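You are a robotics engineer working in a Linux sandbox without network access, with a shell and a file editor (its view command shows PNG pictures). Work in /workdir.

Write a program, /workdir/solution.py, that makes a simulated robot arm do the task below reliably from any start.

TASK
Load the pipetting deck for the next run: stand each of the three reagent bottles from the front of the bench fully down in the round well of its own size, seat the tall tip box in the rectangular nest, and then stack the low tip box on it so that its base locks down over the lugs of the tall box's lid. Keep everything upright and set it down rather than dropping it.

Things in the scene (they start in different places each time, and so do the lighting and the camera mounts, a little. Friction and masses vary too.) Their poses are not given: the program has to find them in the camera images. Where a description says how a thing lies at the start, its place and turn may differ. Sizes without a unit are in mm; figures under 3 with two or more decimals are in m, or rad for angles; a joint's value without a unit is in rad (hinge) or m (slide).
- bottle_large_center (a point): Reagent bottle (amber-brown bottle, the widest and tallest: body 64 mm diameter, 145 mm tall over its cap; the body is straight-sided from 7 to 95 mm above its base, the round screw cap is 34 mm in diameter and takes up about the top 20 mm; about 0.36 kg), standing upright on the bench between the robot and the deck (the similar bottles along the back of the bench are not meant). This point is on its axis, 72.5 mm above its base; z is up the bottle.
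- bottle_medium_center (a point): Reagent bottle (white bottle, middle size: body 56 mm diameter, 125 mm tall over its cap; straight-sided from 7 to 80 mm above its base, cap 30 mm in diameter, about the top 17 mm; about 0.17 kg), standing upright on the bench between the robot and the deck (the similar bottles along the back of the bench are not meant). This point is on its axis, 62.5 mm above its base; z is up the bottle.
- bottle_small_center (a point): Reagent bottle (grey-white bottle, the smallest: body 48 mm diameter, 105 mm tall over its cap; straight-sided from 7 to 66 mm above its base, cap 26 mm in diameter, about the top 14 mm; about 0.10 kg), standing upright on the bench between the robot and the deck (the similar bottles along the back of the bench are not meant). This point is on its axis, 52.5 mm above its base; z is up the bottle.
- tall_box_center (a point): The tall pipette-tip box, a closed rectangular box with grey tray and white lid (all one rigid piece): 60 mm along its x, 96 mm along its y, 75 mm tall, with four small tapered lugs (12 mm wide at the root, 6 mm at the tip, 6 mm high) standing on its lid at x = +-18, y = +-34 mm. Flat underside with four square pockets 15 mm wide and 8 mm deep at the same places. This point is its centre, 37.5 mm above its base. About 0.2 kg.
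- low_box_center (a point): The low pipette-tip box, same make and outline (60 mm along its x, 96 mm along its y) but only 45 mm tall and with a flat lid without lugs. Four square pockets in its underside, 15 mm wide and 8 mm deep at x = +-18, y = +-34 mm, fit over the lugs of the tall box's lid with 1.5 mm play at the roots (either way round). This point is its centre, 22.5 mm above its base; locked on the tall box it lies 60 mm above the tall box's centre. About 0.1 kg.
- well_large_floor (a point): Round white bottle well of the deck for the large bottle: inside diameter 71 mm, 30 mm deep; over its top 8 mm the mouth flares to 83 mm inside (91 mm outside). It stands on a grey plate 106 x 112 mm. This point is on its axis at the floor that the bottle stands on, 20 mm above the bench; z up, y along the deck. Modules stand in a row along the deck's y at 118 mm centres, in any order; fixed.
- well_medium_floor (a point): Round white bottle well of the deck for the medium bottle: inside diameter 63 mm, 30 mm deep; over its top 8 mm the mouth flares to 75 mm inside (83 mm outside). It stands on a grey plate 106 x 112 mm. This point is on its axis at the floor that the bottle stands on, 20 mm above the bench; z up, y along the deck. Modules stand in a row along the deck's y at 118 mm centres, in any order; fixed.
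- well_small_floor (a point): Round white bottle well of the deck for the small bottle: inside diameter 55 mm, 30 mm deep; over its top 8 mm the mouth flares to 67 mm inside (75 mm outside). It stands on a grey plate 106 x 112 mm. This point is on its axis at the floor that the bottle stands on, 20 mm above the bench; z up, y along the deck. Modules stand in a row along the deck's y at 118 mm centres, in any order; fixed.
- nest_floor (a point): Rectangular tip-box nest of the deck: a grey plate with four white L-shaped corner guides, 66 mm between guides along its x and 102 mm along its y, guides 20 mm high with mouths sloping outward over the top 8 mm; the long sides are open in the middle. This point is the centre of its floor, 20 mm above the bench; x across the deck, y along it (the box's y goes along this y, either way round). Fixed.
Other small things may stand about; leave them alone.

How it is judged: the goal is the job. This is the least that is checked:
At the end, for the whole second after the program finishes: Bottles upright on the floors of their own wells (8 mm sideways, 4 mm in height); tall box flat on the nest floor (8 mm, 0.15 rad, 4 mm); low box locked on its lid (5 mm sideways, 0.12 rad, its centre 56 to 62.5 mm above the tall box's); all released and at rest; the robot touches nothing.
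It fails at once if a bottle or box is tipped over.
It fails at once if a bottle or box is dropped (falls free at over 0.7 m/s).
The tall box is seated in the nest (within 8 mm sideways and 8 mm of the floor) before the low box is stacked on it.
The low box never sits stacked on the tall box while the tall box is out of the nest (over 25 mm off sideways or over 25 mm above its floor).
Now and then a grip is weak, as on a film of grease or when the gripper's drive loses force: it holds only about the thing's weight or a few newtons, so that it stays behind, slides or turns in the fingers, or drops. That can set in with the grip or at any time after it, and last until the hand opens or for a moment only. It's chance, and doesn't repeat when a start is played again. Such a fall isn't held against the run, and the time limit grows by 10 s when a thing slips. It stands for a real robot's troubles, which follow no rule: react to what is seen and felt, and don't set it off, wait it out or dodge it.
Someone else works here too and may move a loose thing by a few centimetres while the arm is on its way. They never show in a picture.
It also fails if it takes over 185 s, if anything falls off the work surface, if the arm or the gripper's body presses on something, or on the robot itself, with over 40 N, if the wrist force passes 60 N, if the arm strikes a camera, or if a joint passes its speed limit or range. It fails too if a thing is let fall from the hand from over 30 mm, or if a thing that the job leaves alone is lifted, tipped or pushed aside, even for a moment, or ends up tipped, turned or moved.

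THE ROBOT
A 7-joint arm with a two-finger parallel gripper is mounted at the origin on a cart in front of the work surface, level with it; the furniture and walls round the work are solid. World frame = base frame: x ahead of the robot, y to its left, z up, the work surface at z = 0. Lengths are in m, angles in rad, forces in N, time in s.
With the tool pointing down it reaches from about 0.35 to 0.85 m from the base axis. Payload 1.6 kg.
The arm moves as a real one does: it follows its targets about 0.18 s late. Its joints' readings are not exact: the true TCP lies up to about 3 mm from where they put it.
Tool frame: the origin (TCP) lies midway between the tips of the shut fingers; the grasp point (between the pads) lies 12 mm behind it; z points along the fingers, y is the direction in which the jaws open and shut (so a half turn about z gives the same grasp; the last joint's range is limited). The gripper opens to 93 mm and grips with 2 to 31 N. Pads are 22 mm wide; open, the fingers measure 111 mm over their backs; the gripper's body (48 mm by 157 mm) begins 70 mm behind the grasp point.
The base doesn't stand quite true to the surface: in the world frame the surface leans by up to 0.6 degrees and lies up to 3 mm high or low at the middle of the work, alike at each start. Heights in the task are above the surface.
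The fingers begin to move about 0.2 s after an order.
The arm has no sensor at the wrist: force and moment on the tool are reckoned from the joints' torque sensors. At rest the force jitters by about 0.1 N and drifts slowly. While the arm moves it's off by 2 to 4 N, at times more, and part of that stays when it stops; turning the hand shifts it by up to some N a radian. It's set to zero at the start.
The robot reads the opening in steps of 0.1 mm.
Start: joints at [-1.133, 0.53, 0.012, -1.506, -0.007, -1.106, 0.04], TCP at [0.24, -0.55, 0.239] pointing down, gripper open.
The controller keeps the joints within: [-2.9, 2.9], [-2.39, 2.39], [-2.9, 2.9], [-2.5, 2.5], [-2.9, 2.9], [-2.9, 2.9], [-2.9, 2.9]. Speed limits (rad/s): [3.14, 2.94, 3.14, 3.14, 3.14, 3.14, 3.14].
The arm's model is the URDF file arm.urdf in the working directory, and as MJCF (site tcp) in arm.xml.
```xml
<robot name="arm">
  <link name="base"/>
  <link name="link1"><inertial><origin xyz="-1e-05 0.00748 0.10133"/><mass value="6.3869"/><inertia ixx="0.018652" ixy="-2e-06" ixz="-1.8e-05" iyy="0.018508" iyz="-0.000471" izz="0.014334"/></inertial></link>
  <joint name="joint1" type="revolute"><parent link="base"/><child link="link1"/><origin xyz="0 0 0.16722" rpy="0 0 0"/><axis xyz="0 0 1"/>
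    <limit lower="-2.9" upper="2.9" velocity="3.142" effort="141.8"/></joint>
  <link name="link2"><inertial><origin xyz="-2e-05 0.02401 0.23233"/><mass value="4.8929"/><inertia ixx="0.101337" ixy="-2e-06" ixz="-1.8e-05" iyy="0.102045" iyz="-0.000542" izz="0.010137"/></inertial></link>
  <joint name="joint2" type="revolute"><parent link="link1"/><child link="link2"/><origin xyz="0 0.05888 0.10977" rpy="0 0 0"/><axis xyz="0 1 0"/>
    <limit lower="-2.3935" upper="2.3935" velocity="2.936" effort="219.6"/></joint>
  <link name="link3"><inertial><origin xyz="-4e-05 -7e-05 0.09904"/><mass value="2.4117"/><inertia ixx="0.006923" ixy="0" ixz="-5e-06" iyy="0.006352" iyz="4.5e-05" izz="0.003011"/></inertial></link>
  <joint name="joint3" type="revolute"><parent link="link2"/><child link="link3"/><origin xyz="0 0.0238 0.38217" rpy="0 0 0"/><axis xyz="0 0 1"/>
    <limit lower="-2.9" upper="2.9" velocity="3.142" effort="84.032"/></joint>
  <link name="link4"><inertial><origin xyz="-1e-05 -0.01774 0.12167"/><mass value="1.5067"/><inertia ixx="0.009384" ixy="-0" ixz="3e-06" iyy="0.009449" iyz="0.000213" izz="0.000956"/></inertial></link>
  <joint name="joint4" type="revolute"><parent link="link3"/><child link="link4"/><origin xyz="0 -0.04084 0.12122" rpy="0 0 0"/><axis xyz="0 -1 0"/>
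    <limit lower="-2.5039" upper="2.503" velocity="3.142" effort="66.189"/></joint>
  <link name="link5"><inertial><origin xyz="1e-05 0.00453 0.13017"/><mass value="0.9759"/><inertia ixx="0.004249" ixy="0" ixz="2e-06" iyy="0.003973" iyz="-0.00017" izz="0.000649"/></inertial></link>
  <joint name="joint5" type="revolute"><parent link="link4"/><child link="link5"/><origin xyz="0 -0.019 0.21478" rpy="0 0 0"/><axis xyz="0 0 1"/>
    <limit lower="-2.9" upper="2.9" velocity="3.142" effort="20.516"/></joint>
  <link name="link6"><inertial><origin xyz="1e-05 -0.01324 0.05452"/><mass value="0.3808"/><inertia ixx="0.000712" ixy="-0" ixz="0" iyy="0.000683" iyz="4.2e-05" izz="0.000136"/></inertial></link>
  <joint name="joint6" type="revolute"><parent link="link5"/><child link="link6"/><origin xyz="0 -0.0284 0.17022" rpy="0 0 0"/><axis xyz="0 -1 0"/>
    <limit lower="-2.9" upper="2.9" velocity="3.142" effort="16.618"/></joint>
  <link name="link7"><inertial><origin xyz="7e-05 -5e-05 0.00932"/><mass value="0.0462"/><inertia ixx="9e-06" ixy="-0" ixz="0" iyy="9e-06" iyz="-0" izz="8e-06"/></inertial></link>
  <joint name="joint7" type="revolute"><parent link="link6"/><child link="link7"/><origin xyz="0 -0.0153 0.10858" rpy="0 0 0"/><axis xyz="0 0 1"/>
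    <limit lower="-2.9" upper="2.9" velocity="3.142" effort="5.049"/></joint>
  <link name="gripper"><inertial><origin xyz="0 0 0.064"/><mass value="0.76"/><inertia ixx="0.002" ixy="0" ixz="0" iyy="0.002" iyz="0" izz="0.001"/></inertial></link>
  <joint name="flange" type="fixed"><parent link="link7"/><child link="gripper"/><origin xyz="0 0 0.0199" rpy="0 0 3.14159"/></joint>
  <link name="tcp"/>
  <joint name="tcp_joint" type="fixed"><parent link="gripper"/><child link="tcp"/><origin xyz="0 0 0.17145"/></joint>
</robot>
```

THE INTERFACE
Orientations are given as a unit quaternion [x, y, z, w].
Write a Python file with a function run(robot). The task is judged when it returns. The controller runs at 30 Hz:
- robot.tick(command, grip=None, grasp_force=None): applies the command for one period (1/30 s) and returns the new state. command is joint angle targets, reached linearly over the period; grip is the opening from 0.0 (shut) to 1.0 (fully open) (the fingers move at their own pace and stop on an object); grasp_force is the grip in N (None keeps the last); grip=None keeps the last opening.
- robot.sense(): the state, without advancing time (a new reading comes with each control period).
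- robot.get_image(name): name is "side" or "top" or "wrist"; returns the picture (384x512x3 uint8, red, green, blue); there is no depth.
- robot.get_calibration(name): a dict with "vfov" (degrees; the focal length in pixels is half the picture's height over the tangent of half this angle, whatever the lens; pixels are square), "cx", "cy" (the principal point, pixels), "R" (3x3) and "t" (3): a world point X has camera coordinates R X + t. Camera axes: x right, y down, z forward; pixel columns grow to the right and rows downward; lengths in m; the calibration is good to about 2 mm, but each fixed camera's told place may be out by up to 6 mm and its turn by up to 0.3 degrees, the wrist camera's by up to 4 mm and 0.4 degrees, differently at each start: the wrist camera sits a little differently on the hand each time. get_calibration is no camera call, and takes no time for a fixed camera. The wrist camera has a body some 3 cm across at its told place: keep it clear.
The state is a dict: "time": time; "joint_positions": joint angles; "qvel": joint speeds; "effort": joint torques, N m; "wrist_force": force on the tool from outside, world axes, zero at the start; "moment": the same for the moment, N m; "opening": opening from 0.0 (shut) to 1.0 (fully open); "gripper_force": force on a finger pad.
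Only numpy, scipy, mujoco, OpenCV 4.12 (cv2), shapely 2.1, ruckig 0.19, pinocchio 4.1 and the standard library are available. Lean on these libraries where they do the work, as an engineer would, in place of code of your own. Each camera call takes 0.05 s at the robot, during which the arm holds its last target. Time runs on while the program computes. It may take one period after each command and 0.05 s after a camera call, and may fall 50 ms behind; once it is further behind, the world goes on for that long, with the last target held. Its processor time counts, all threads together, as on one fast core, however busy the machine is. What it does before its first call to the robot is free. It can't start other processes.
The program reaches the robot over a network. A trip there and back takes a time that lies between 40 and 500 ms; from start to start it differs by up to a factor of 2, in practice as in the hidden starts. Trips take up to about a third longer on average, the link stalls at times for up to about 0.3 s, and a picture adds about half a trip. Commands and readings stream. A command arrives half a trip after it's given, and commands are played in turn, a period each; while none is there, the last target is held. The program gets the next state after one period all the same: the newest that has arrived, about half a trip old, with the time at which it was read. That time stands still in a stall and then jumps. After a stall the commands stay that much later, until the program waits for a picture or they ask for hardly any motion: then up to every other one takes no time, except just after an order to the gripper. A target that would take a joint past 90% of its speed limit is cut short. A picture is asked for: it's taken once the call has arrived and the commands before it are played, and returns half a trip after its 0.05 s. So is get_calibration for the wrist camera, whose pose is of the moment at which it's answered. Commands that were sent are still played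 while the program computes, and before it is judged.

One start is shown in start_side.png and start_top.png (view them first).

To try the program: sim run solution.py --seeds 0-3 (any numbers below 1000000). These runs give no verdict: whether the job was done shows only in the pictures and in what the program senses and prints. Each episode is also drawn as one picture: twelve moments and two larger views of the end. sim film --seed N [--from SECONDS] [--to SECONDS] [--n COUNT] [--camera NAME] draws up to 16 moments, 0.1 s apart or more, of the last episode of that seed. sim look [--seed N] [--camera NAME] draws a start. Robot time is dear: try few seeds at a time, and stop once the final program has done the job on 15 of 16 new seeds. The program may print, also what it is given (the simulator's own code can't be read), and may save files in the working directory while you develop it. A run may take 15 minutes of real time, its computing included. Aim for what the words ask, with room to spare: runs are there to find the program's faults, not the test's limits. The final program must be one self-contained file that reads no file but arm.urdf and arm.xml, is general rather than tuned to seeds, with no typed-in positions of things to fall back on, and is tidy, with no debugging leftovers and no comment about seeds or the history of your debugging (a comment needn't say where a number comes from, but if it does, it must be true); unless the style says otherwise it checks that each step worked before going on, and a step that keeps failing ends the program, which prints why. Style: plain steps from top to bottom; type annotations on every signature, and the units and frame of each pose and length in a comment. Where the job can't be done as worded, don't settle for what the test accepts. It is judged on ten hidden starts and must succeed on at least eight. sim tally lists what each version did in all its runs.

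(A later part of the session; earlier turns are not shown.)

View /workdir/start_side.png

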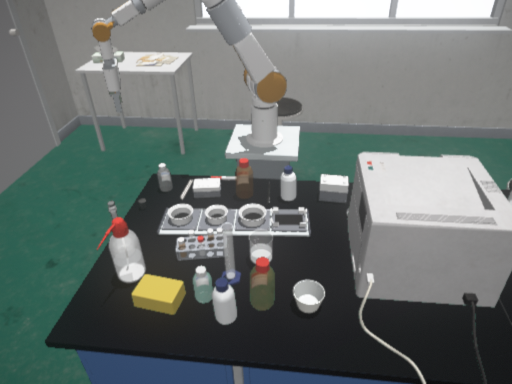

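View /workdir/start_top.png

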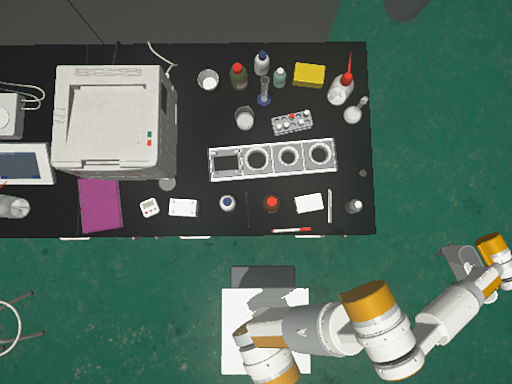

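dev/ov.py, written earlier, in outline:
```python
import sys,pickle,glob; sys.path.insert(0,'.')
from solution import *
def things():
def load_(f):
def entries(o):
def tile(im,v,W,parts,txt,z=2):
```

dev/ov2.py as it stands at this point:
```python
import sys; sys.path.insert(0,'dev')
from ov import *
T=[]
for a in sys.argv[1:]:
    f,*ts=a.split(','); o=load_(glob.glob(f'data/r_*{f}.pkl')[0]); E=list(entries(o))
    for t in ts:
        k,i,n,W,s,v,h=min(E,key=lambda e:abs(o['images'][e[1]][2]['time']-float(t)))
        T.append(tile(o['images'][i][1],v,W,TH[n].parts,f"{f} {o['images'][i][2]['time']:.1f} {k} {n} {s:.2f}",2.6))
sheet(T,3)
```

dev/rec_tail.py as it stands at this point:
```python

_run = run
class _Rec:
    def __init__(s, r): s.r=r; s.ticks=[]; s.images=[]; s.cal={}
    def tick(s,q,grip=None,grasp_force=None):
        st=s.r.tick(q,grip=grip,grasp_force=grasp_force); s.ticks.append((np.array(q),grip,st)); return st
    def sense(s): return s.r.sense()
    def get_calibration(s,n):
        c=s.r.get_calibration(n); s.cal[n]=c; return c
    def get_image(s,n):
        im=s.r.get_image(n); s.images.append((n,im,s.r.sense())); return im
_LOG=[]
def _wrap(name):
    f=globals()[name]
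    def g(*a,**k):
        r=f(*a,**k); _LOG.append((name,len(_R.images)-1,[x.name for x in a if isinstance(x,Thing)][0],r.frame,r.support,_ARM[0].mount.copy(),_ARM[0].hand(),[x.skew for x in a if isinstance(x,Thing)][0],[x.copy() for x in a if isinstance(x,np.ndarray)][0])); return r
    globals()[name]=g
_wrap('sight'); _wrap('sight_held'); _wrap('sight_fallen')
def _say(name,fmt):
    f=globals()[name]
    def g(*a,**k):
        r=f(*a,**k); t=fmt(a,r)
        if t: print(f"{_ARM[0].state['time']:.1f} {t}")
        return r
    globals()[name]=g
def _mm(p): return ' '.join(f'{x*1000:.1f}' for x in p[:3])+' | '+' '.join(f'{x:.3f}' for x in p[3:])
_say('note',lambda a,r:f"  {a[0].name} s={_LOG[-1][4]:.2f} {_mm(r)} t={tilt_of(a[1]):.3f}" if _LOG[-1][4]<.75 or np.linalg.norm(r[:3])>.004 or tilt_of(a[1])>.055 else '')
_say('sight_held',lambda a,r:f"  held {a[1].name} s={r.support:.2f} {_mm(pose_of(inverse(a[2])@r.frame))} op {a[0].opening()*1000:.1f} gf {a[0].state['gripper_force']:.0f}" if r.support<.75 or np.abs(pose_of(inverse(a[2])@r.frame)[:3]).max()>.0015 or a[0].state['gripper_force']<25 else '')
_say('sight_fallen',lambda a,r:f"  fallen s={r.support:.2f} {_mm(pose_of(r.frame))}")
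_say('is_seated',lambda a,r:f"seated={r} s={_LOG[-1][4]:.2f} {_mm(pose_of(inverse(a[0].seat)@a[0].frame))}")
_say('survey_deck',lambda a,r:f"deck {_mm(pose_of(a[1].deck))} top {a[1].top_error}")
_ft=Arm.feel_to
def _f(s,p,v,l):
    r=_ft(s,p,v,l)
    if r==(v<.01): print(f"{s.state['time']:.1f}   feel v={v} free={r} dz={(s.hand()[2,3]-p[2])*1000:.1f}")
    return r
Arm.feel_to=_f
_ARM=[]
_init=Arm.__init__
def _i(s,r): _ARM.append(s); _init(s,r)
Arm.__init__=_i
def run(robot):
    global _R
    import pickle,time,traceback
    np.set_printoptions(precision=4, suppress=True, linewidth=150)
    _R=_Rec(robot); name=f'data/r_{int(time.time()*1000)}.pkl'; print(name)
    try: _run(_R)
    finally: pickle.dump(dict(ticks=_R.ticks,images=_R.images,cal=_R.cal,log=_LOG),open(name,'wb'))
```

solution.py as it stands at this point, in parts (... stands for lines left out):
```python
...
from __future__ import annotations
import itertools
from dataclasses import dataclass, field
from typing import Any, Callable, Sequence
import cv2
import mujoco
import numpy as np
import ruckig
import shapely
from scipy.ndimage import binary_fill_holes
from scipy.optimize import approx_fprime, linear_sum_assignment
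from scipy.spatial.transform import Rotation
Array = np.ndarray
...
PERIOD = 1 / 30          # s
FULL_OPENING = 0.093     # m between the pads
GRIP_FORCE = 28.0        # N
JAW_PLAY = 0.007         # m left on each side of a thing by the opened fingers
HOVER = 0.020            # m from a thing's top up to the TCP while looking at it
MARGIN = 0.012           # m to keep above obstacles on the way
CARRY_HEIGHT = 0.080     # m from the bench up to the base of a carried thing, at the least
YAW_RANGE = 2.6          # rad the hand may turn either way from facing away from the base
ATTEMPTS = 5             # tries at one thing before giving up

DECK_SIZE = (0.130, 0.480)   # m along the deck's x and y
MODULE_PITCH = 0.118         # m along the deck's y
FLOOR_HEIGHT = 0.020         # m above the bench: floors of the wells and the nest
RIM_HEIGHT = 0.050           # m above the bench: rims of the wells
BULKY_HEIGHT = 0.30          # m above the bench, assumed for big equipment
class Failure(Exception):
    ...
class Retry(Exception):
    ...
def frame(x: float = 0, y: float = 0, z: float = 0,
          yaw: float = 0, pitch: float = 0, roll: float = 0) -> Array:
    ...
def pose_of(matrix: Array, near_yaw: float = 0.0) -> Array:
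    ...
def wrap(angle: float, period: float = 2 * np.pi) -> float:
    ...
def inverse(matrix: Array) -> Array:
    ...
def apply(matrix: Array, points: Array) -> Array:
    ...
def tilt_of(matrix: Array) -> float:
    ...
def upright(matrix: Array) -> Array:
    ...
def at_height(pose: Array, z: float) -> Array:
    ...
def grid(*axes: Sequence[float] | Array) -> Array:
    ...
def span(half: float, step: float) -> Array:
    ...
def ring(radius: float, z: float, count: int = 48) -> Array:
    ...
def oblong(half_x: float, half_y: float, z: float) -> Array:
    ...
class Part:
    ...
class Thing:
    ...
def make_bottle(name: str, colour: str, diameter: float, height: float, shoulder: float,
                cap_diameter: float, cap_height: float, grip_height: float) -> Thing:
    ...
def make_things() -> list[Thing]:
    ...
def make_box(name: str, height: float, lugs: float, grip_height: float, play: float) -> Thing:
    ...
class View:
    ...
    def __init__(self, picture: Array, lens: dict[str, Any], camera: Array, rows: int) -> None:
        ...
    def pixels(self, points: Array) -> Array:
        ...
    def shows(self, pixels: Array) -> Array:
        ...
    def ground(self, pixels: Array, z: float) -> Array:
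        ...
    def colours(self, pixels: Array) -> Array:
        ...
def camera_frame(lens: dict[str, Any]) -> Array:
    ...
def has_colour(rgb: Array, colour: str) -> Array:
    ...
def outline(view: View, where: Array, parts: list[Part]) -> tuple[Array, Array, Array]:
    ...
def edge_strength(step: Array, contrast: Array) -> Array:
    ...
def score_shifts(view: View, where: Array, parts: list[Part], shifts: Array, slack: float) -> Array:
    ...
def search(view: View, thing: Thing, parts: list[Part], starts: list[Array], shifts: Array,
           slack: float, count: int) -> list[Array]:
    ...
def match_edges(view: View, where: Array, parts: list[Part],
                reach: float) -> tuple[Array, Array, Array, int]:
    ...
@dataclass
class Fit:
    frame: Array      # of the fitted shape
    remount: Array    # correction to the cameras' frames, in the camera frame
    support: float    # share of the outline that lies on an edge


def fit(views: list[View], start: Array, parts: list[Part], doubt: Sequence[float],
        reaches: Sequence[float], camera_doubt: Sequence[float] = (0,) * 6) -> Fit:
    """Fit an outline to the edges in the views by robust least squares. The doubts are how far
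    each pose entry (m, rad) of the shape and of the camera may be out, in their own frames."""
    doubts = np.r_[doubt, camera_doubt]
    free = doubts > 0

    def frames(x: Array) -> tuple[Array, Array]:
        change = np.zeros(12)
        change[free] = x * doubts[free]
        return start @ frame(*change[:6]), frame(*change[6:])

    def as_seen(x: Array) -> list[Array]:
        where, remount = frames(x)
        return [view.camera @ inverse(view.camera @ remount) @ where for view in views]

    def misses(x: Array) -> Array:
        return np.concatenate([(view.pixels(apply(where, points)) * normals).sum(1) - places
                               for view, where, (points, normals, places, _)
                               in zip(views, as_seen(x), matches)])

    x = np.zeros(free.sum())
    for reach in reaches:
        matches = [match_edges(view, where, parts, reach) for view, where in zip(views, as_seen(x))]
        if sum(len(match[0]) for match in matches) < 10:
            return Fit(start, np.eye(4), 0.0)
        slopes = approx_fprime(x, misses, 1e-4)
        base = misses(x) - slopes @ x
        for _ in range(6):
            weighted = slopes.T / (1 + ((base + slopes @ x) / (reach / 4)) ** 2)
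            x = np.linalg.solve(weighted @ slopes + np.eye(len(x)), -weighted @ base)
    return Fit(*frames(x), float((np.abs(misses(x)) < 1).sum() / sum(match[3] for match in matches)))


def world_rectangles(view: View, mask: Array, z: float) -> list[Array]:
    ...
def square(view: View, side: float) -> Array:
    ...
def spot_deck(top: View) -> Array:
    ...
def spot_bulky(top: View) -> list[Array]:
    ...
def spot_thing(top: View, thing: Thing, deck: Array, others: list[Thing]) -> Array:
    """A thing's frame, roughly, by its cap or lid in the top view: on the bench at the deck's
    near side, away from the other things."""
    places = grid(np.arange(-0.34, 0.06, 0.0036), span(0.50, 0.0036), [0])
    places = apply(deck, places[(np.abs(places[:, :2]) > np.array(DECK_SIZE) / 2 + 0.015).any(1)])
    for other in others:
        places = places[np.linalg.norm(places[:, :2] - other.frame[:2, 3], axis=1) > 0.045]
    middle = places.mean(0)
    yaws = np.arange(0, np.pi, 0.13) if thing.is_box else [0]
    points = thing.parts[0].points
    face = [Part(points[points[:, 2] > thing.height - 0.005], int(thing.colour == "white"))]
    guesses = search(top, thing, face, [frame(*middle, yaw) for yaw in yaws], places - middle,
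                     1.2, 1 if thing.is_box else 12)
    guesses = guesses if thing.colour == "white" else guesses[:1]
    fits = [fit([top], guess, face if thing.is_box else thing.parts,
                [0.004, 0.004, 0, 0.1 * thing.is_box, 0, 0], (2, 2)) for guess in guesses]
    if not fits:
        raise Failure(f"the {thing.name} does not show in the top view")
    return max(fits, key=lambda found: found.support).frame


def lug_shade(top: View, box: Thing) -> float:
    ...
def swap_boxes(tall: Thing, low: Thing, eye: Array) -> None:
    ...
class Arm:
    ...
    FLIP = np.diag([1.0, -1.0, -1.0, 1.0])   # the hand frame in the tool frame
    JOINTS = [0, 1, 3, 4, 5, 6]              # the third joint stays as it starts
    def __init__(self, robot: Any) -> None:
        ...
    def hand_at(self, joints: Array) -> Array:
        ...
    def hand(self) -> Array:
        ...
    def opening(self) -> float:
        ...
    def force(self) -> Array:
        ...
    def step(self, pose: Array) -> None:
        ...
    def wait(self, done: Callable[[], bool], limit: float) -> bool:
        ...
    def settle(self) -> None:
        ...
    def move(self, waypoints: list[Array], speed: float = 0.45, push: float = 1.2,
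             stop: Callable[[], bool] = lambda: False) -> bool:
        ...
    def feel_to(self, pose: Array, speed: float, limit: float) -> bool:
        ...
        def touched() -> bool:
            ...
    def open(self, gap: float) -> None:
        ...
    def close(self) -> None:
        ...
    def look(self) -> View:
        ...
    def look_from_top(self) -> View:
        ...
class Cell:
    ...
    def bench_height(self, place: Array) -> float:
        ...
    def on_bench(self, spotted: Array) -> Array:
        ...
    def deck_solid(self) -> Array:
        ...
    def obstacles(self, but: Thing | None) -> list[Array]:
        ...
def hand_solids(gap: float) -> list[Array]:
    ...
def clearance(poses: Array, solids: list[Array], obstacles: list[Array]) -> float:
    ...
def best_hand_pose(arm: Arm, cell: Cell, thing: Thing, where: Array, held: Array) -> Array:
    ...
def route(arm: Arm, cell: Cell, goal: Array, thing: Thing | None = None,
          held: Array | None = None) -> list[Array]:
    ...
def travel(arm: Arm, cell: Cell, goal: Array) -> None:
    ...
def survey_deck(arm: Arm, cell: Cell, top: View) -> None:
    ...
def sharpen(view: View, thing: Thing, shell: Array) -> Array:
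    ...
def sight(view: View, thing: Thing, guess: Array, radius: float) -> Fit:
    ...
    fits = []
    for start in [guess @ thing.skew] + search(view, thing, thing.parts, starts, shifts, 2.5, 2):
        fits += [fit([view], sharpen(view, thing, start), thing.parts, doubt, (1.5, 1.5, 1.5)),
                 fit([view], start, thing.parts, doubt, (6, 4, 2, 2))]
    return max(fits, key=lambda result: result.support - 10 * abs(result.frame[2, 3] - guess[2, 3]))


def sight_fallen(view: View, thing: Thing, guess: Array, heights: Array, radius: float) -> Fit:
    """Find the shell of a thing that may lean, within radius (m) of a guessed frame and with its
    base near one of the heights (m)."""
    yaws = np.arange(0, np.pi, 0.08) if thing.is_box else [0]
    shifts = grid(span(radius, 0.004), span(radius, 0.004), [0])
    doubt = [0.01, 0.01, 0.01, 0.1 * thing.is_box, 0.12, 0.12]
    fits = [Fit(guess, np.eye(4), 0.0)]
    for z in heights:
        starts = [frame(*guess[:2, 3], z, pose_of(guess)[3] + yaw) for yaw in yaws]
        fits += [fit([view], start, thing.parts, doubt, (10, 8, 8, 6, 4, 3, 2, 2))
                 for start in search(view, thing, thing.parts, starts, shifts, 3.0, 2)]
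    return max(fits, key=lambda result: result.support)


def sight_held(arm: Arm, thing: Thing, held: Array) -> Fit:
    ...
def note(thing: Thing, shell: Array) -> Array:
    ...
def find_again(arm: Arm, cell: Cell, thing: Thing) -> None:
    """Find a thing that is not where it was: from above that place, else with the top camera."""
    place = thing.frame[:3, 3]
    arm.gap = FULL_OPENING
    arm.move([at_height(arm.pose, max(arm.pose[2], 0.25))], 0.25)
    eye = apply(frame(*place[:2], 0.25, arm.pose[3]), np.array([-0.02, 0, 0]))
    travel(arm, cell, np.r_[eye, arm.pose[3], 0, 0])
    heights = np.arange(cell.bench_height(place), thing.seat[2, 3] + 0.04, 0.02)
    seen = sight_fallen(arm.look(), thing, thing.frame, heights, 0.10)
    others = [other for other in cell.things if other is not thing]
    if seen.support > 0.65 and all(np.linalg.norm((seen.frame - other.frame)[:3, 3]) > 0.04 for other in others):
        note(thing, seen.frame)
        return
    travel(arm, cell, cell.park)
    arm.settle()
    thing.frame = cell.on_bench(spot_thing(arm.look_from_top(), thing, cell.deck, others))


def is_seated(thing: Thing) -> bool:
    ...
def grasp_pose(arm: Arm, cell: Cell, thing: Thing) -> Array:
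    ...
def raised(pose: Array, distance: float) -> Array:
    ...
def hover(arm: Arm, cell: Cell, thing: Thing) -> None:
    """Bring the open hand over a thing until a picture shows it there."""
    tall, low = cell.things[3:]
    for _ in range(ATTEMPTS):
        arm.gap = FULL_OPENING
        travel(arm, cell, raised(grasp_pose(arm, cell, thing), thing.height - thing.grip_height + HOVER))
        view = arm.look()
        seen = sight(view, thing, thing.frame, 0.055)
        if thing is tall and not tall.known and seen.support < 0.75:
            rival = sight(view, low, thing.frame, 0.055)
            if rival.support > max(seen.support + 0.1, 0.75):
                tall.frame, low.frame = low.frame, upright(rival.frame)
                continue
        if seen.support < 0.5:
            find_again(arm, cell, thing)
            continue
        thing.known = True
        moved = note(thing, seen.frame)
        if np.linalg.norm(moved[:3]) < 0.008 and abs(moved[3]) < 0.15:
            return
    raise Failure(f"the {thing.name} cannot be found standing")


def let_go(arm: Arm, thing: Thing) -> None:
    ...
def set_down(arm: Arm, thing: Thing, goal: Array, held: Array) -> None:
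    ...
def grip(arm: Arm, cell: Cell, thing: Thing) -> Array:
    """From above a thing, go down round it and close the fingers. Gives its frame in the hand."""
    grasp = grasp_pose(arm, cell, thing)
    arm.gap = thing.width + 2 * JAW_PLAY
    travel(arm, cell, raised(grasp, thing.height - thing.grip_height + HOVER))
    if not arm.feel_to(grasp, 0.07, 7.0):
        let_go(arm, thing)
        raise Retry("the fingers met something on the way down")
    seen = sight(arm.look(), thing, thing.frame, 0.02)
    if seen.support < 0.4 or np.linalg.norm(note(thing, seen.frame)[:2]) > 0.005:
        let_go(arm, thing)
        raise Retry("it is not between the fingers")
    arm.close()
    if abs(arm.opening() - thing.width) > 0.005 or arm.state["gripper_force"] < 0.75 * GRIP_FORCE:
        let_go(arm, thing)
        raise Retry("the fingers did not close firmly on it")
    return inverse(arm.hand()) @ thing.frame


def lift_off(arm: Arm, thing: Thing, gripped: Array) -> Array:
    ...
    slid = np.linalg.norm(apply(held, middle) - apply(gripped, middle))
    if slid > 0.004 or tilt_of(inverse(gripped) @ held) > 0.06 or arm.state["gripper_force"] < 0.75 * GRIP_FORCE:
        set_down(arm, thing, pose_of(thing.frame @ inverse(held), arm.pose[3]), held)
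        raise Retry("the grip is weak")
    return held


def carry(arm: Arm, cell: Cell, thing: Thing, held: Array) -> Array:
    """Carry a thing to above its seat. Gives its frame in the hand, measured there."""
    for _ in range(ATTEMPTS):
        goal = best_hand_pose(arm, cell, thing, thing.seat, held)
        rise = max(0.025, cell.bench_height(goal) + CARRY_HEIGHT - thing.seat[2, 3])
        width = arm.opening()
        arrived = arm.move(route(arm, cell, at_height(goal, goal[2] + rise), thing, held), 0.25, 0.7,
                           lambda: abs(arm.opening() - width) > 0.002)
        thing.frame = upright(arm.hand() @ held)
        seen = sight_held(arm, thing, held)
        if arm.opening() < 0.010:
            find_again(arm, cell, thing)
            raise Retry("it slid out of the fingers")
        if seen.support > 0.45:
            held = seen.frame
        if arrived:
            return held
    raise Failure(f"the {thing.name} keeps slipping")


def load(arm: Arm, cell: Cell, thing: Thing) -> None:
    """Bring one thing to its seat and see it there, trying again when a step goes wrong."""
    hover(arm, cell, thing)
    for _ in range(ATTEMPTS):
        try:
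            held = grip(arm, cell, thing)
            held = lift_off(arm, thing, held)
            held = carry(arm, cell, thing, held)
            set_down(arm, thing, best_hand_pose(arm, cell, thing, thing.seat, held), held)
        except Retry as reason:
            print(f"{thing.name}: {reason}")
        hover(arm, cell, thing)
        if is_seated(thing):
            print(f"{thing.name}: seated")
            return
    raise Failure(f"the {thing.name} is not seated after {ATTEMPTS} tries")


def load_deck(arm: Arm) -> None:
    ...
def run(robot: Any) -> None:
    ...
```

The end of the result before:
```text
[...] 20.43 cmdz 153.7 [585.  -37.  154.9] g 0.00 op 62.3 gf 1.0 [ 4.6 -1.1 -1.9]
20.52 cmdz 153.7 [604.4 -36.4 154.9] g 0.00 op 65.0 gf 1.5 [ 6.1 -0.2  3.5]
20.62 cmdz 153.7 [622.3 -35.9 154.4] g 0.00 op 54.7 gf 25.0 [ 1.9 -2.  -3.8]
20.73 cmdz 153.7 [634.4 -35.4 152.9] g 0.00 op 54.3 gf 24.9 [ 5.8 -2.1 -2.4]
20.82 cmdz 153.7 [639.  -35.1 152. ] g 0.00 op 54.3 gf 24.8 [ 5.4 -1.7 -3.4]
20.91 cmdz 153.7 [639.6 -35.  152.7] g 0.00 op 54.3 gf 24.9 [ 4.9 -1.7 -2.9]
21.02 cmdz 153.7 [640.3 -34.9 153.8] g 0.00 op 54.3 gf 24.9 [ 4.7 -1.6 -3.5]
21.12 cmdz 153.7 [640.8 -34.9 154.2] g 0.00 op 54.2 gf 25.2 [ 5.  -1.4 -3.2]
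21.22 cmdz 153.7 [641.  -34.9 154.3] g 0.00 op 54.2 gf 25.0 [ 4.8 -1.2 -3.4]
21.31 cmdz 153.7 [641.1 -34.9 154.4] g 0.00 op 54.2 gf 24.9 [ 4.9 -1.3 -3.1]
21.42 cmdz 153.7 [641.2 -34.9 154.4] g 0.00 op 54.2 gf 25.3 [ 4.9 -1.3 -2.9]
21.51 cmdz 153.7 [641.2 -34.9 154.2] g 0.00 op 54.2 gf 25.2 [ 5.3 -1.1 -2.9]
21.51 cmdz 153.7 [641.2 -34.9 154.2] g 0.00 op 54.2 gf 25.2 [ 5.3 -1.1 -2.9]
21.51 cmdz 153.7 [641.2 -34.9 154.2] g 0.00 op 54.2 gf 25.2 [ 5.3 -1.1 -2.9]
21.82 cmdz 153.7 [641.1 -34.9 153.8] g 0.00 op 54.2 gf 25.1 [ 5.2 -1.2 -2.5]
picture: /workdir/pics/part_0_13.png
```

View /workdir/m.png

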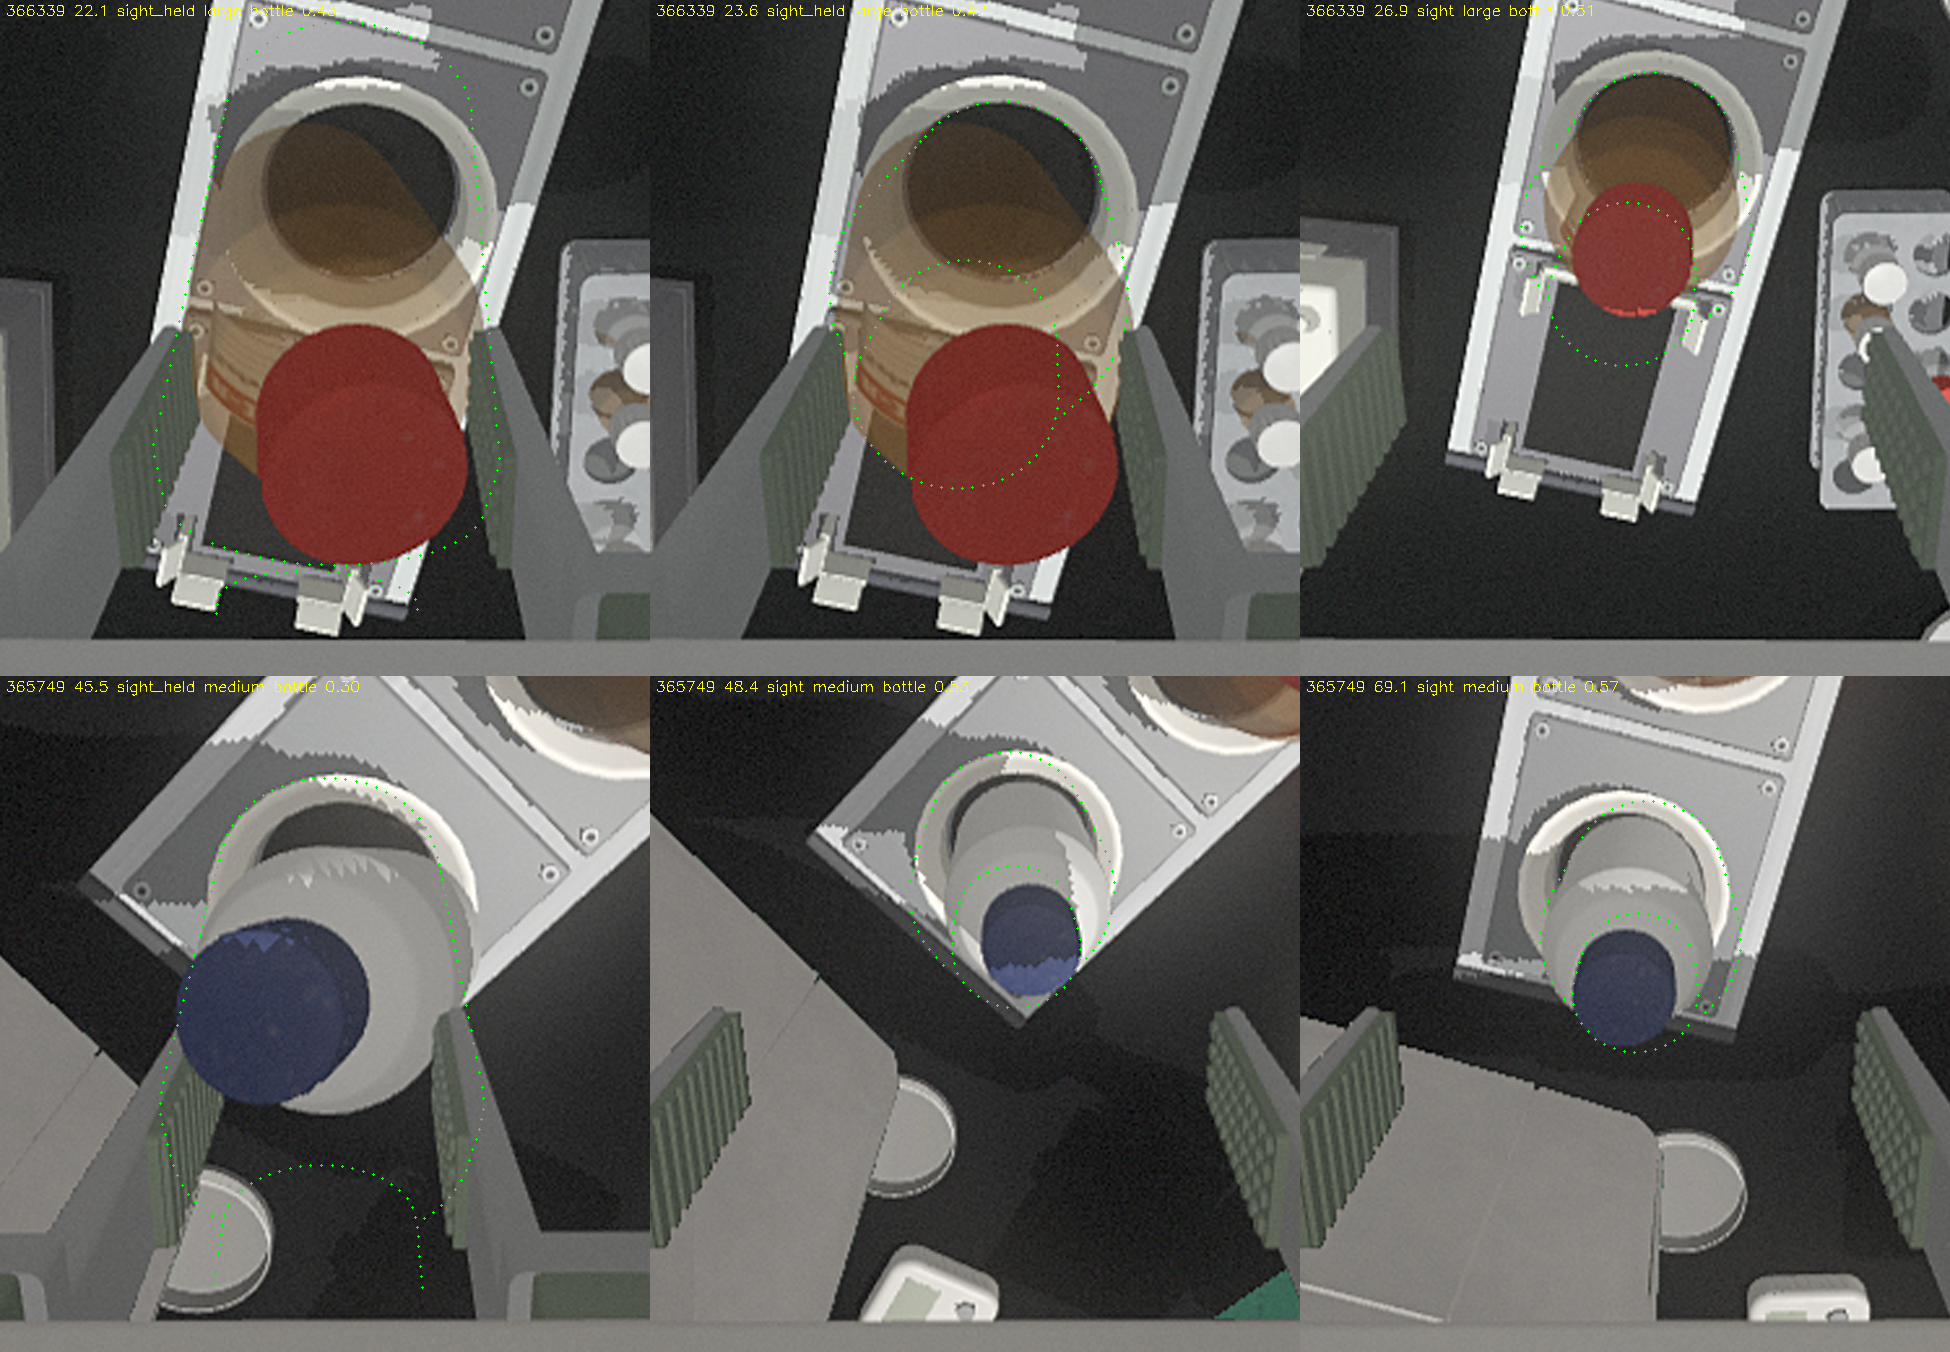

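```bash
cd /workdir; python - <<'E'
s=open('solution.py').read()
a=s.index("def sight_fallen("); b=s.index("def note(")
s=s[:a]+'''def sight_leaning(view: View, thing: Thing, starts: list[Array], shifts: Array) -> Fit:
    """Find the shell of a thing that may lean, from start frames moved by world shifts (m)."""
    doubt = [0.01, 0.01, 0.01, 0.1 * thing.is_box, 0.12, 0.12]
    fits = [fit([view], start, thing.parts, doubt, reaches)
            for start in search(view, thing, thing.parts, starts, shifts, 3.0, 3)
            for reaches in ((4, 3, 2, 2), (10, 8, 8, 6, 4, 3, 2, 2))]
    return best_of(fits + [Fit(starts[0], np.eye(4), 0.0)])


def sight_fallen(view: View, cell: Cell, thing: Thing, radius: float) -> Fit:
    """Find the shell of a thing within radius (m) of where it was, at any turn: on the bench
    or, if it was near the deck, anywhere up to just above its seat."""
    place = pose_of(thing.frame)
    bench = cell.bench_height(place)
    near_deck = shapely.Polygon(cell.deck_solid()[:, :2]).distance(shapely.Point(place[:2])) < radius
    yaws = np.arange(0, np.pi, 0.08) if thing.is_box else [0]
    shifts = grid(span(radius, 0.004), span(radius, 0.004), [0])
    return best_of([sight_leaning(view, thing, [frame(*place[:2], z, place[3] + yaw) for yaw in yaws], shifts)
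                    for z in (np.arange(bench, thing.seat[2, 3] + 0.035, 0.02) if near_deck else [bench])])


def sight_standing(view: View, cell: Cell, thing: Thing) -> Fit:
    """Find the shell of a thing under the hovering hand: about where it was, in its seat if
    that is near, or else however it may have come down."""
    fits = [sight(view, thing, thing.frame, 0.055)]
    offset = inverse(thing.seat) @ thing.frame
    if np.linalg.norm(offset[:2, 3]) < 0.06 and not is_seated(thing):
        yaw = pose_of(offset)[3]
        fits.append(sight(view, thing, thing.seat @ frame(yaw=yaw - thing.is_box * wrap(yaw, np.pi)), 0.005))
    if best_of(fits).support < GOOD_FIT:
        other = sight_fallen(view, cell, thing, 0.05)
        if other.support > best_of(fits).support + 0.1:
            return other
    return best_of(fits)


def sight_held(arm: Arm, thing: Thing, held: Array) -> Fit:
    """Measure a thing's frame in the hand, given the frame it had there before. It may have
    slid down or turned about the pads since, or a bottle may be caught askew by its shoulder."""
    view, hand, shell = arm.look(), arm.hand(), held @ thing.skew
    doubt = [0.002, 0.002, 0.002, 0.02 * thing.is_box, 0.01, 0.01]
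    best = fit([view], hand @ shell, thing.parts, doubt, (2, 2, 2))
    pads = frame(z=0.012)
    starts = [hand @ pads @ frame(pitch=pitch) @ inverse(pads) @ shell for pitch in span(0.6, 0.05)]
    shifts = grid(span(0.008, 0.002), [0], np.arange(-0.07, 0.007, 0.002)) @ hand[:3, :3].T
    others = [fit([view], start, thing.parts, doubt, (4, 3, 2, 2))
              for start in search(view, thing, thing.parts, starts, shifts, 2.5, 2)]
    if abs(arm.opening() - thing.width) > 0.004 and best_of(others + [best]).support < GOOD_FIT:
        starts = [hand @ frame(pitch=pitch, roll=roll) @ frame(z=-thing.height, yaw=pose_of(held)[3])
                  for pitch, roll in grid(span(0.48, 0.12), span(0.48, 0.12))]
        shifts = grid(span(0.033, 0.003), span(0.015, 0.003), np.arange(0, 0.055, 0.006)) @ hand[:3, :3].T
        others.append(sight_leaning(view, thing, starts, shifts))
    best = best_of([best] + [other for other in others if other.support > best.support + 0.1])
    return Fit(inverse(hand) @ best.frame @ inverse(thing.skew), best.remount, best.support)


'''+s[b:]
s=s.replace('''def fit(views''','''def best_of(fits: list[Fit]) -> Fit:
    return max(fits, key=lambda result: result.support)


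def fit(views''')
s=s.replace("return max(fits, key=lambda found: found.support).frame","return best_of(fits).frame")
s=s.replace("ATTEMPTS = ","GOOD_FIT = 0.75          # share of an outline on edges that leaves no doubt\nFAIR_FIT = 0.60          # share of an outline on edges that is still trusted\nATTEMPTS = ")
a=s.index("    heights = np.arange(cell.bench_height(place)"); b=s.index("    others = [other for other in cell.things")
s=s[:a]+"    seen = sight_fallen(arm.look(), cell, thing, 0.10)\n"+s[b:]
s=s.replace("if seen.support > 0.65 and all(","if seen.support > FAIR_FIT and all(")
s=s.replace('''        seen = sight(view, thing, thing.frame, 0.055)
        if thing is tall and not tall.known and seen.support < 0.75:
            rival = sight(view, low, thing.frame, 0.055)
            if rival.support > max(seen.support + 0.1, 0.75):''','''        seen = sight_standing(view, cell, thing)
        if thing is tall and not tall.known:
            rival = sight(view, low, thing.frame, 0.055)
            if rival.support > max(seen.support + 0.05, GOOD_FIT):''')
s=s.replace("        if seen.support < 0.5:\n            find_again","        if seen.support < FAIR_FIT:\n            find_again")
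s=s.replace("if seen.support < 0.4 or np","if seen.support < FAIR_FIT - 0.1 or np")
a=s.index("def carry("); b=s.index("def load(arm")
s=s[:a]+'''def carry(arm: Arm, cell: Cell, thing: Thing, held: Array) -> Array:
    """Carry a thing to above its seat, stopping to look if the fingers' opening changes.
    Gives its frame in the hand, measured there."""
    sag = 0.0   # m that it may hang lower than it is thought to
    for _ in range(ATTEMPTS):
        goal = best_hand_pose(arm, cell, thing, thing.seat, held)
        rise = max(0.025, cell.bench_height(goal) + CARRY_HEIGHT - thing.seat[2, 3]) + sag
        width = arm.opening()
        arrived = arm.move(route(arm, cell, at_height(goal, goal[2] + rise), thing, held), 0.25, 0.7,
                           lambda: abs(arm.opening() - width) > 0.002)
        thing.frame = upright(arm.hand() @ held)
        arm.settle()
        if arm.opening() < 0.010:
            find_again(arm, cell, thing)
            raise Retry("it slid out of the fingers")
        unchanged = arrived and abs(arm.opening() - width) < 0.002
        seen = sight_held(arm, thing, held)
        if seen.support > FAIR_FIT:
            held = seen.frame
        elif not unchanged:
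            sag = 0.05
        if unchanged:
            return held
    raise Failure(f"the {thing.name} keeps slipping")


'''+s[b:]
open('solution.py','w').write(s)
E
cat > dev/reg2.py <<'E'
import sys,time; sys.path.insert(0,'dev')
from ov import *
import solution as S
class A:
    def __init__(s,v,h,op): s.v,s.h,s.op=v,h,op
    def look(s): return s.v
    def hand(s): return s.h
    def opening(s): return s.op
T=[]
for f,t in [('366339',22.1),('365749',45.5),('516564',23.9)]:
    o=load_(glob.glob(f'data/r_*{f}.pkl')[0]); E=list(entries(o)); k,i,n,W,s,v,h=min(E,key=lambda e:abs(o['images'][e[1]][2]['time']-t))
    th=TH[n]; t0=time.time(); r=sight_held(A(v,h,o['images'][i][2]['opening']*.093),th,frame(z=-th.grip_height)); print(n,r.support,pose_of(r.frame),time.time()-t0)
    T.append(tile(o['images'][i][1],v,h@r.frame,th.parts,f'{r.support:.2f}'))
for f,t,seat in [('366339',26.9,(.6437,-.0347,.023)),('365749',48.4,(.6176,.2154,.023))]:
    o=load_(glob.glob(f'data/r_*{f}.pkl')[0]); E=list(entries(o)); k,i,n,W,s,v,h=min(E,key=lambda e:abs(o['images'][e[1]][2]['time']-t))
    th=TH[n]; th.frame=upright(W); th.seat=frame(*seat); c=Cell([],frame(.64,.03,.003),[],None)
    for fn in (lambda:sight_standing(v,c,th),lambda:sight_fallen(v,c,th,.1)):
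        t0=time.time(); r=fn(); print(n,r.support,pose_of(r.frame),time.time()-t0); T.append(tile(o['images'][i][1],v,r.frame,th.parts,f'{r.support:.2f}'))
sheet(T)
E
OMP_NUM_THREADS=1 python dev/reg2.py
```

View /workdir/m.png

```text
large bottle 0.8648648648648649 [-0.0005  0.0149 -0.101   0.0027  0.0226  0.1543] 1.4336373805999756
medium bottle 0.9008264462809917 [-0.0089 -0.014  -0.0863 -0.0051  0.2601 -0.1835] 0.6573259830474854
large bottle 0.8677685950413223 [ 0.0004  0.0013 -0.1331  0.      0.0042  0.0083] 0.07643342018127441
large bottle 0.9 [ 0.642  -0.0333  0.0213  0.0007 -0.0023  0.0065] 0.0793294906616211
large bottle 0.9101123595505618 [ 0.6423 -0.0331  0.0208  0.0007 -0.0055  0.0091] 0.1433098316192627
medium bottle 0.868421052631579 [ 0.6174  0.2124  0.0238 -1.0451 -0.023   0.0242] 0.06905984878540039
medium bottle 0.8354430379746836 [ 0.6177  0.2124  0.0236 -1.0451 -0.0251  0.0272] 0.138519287109375
```

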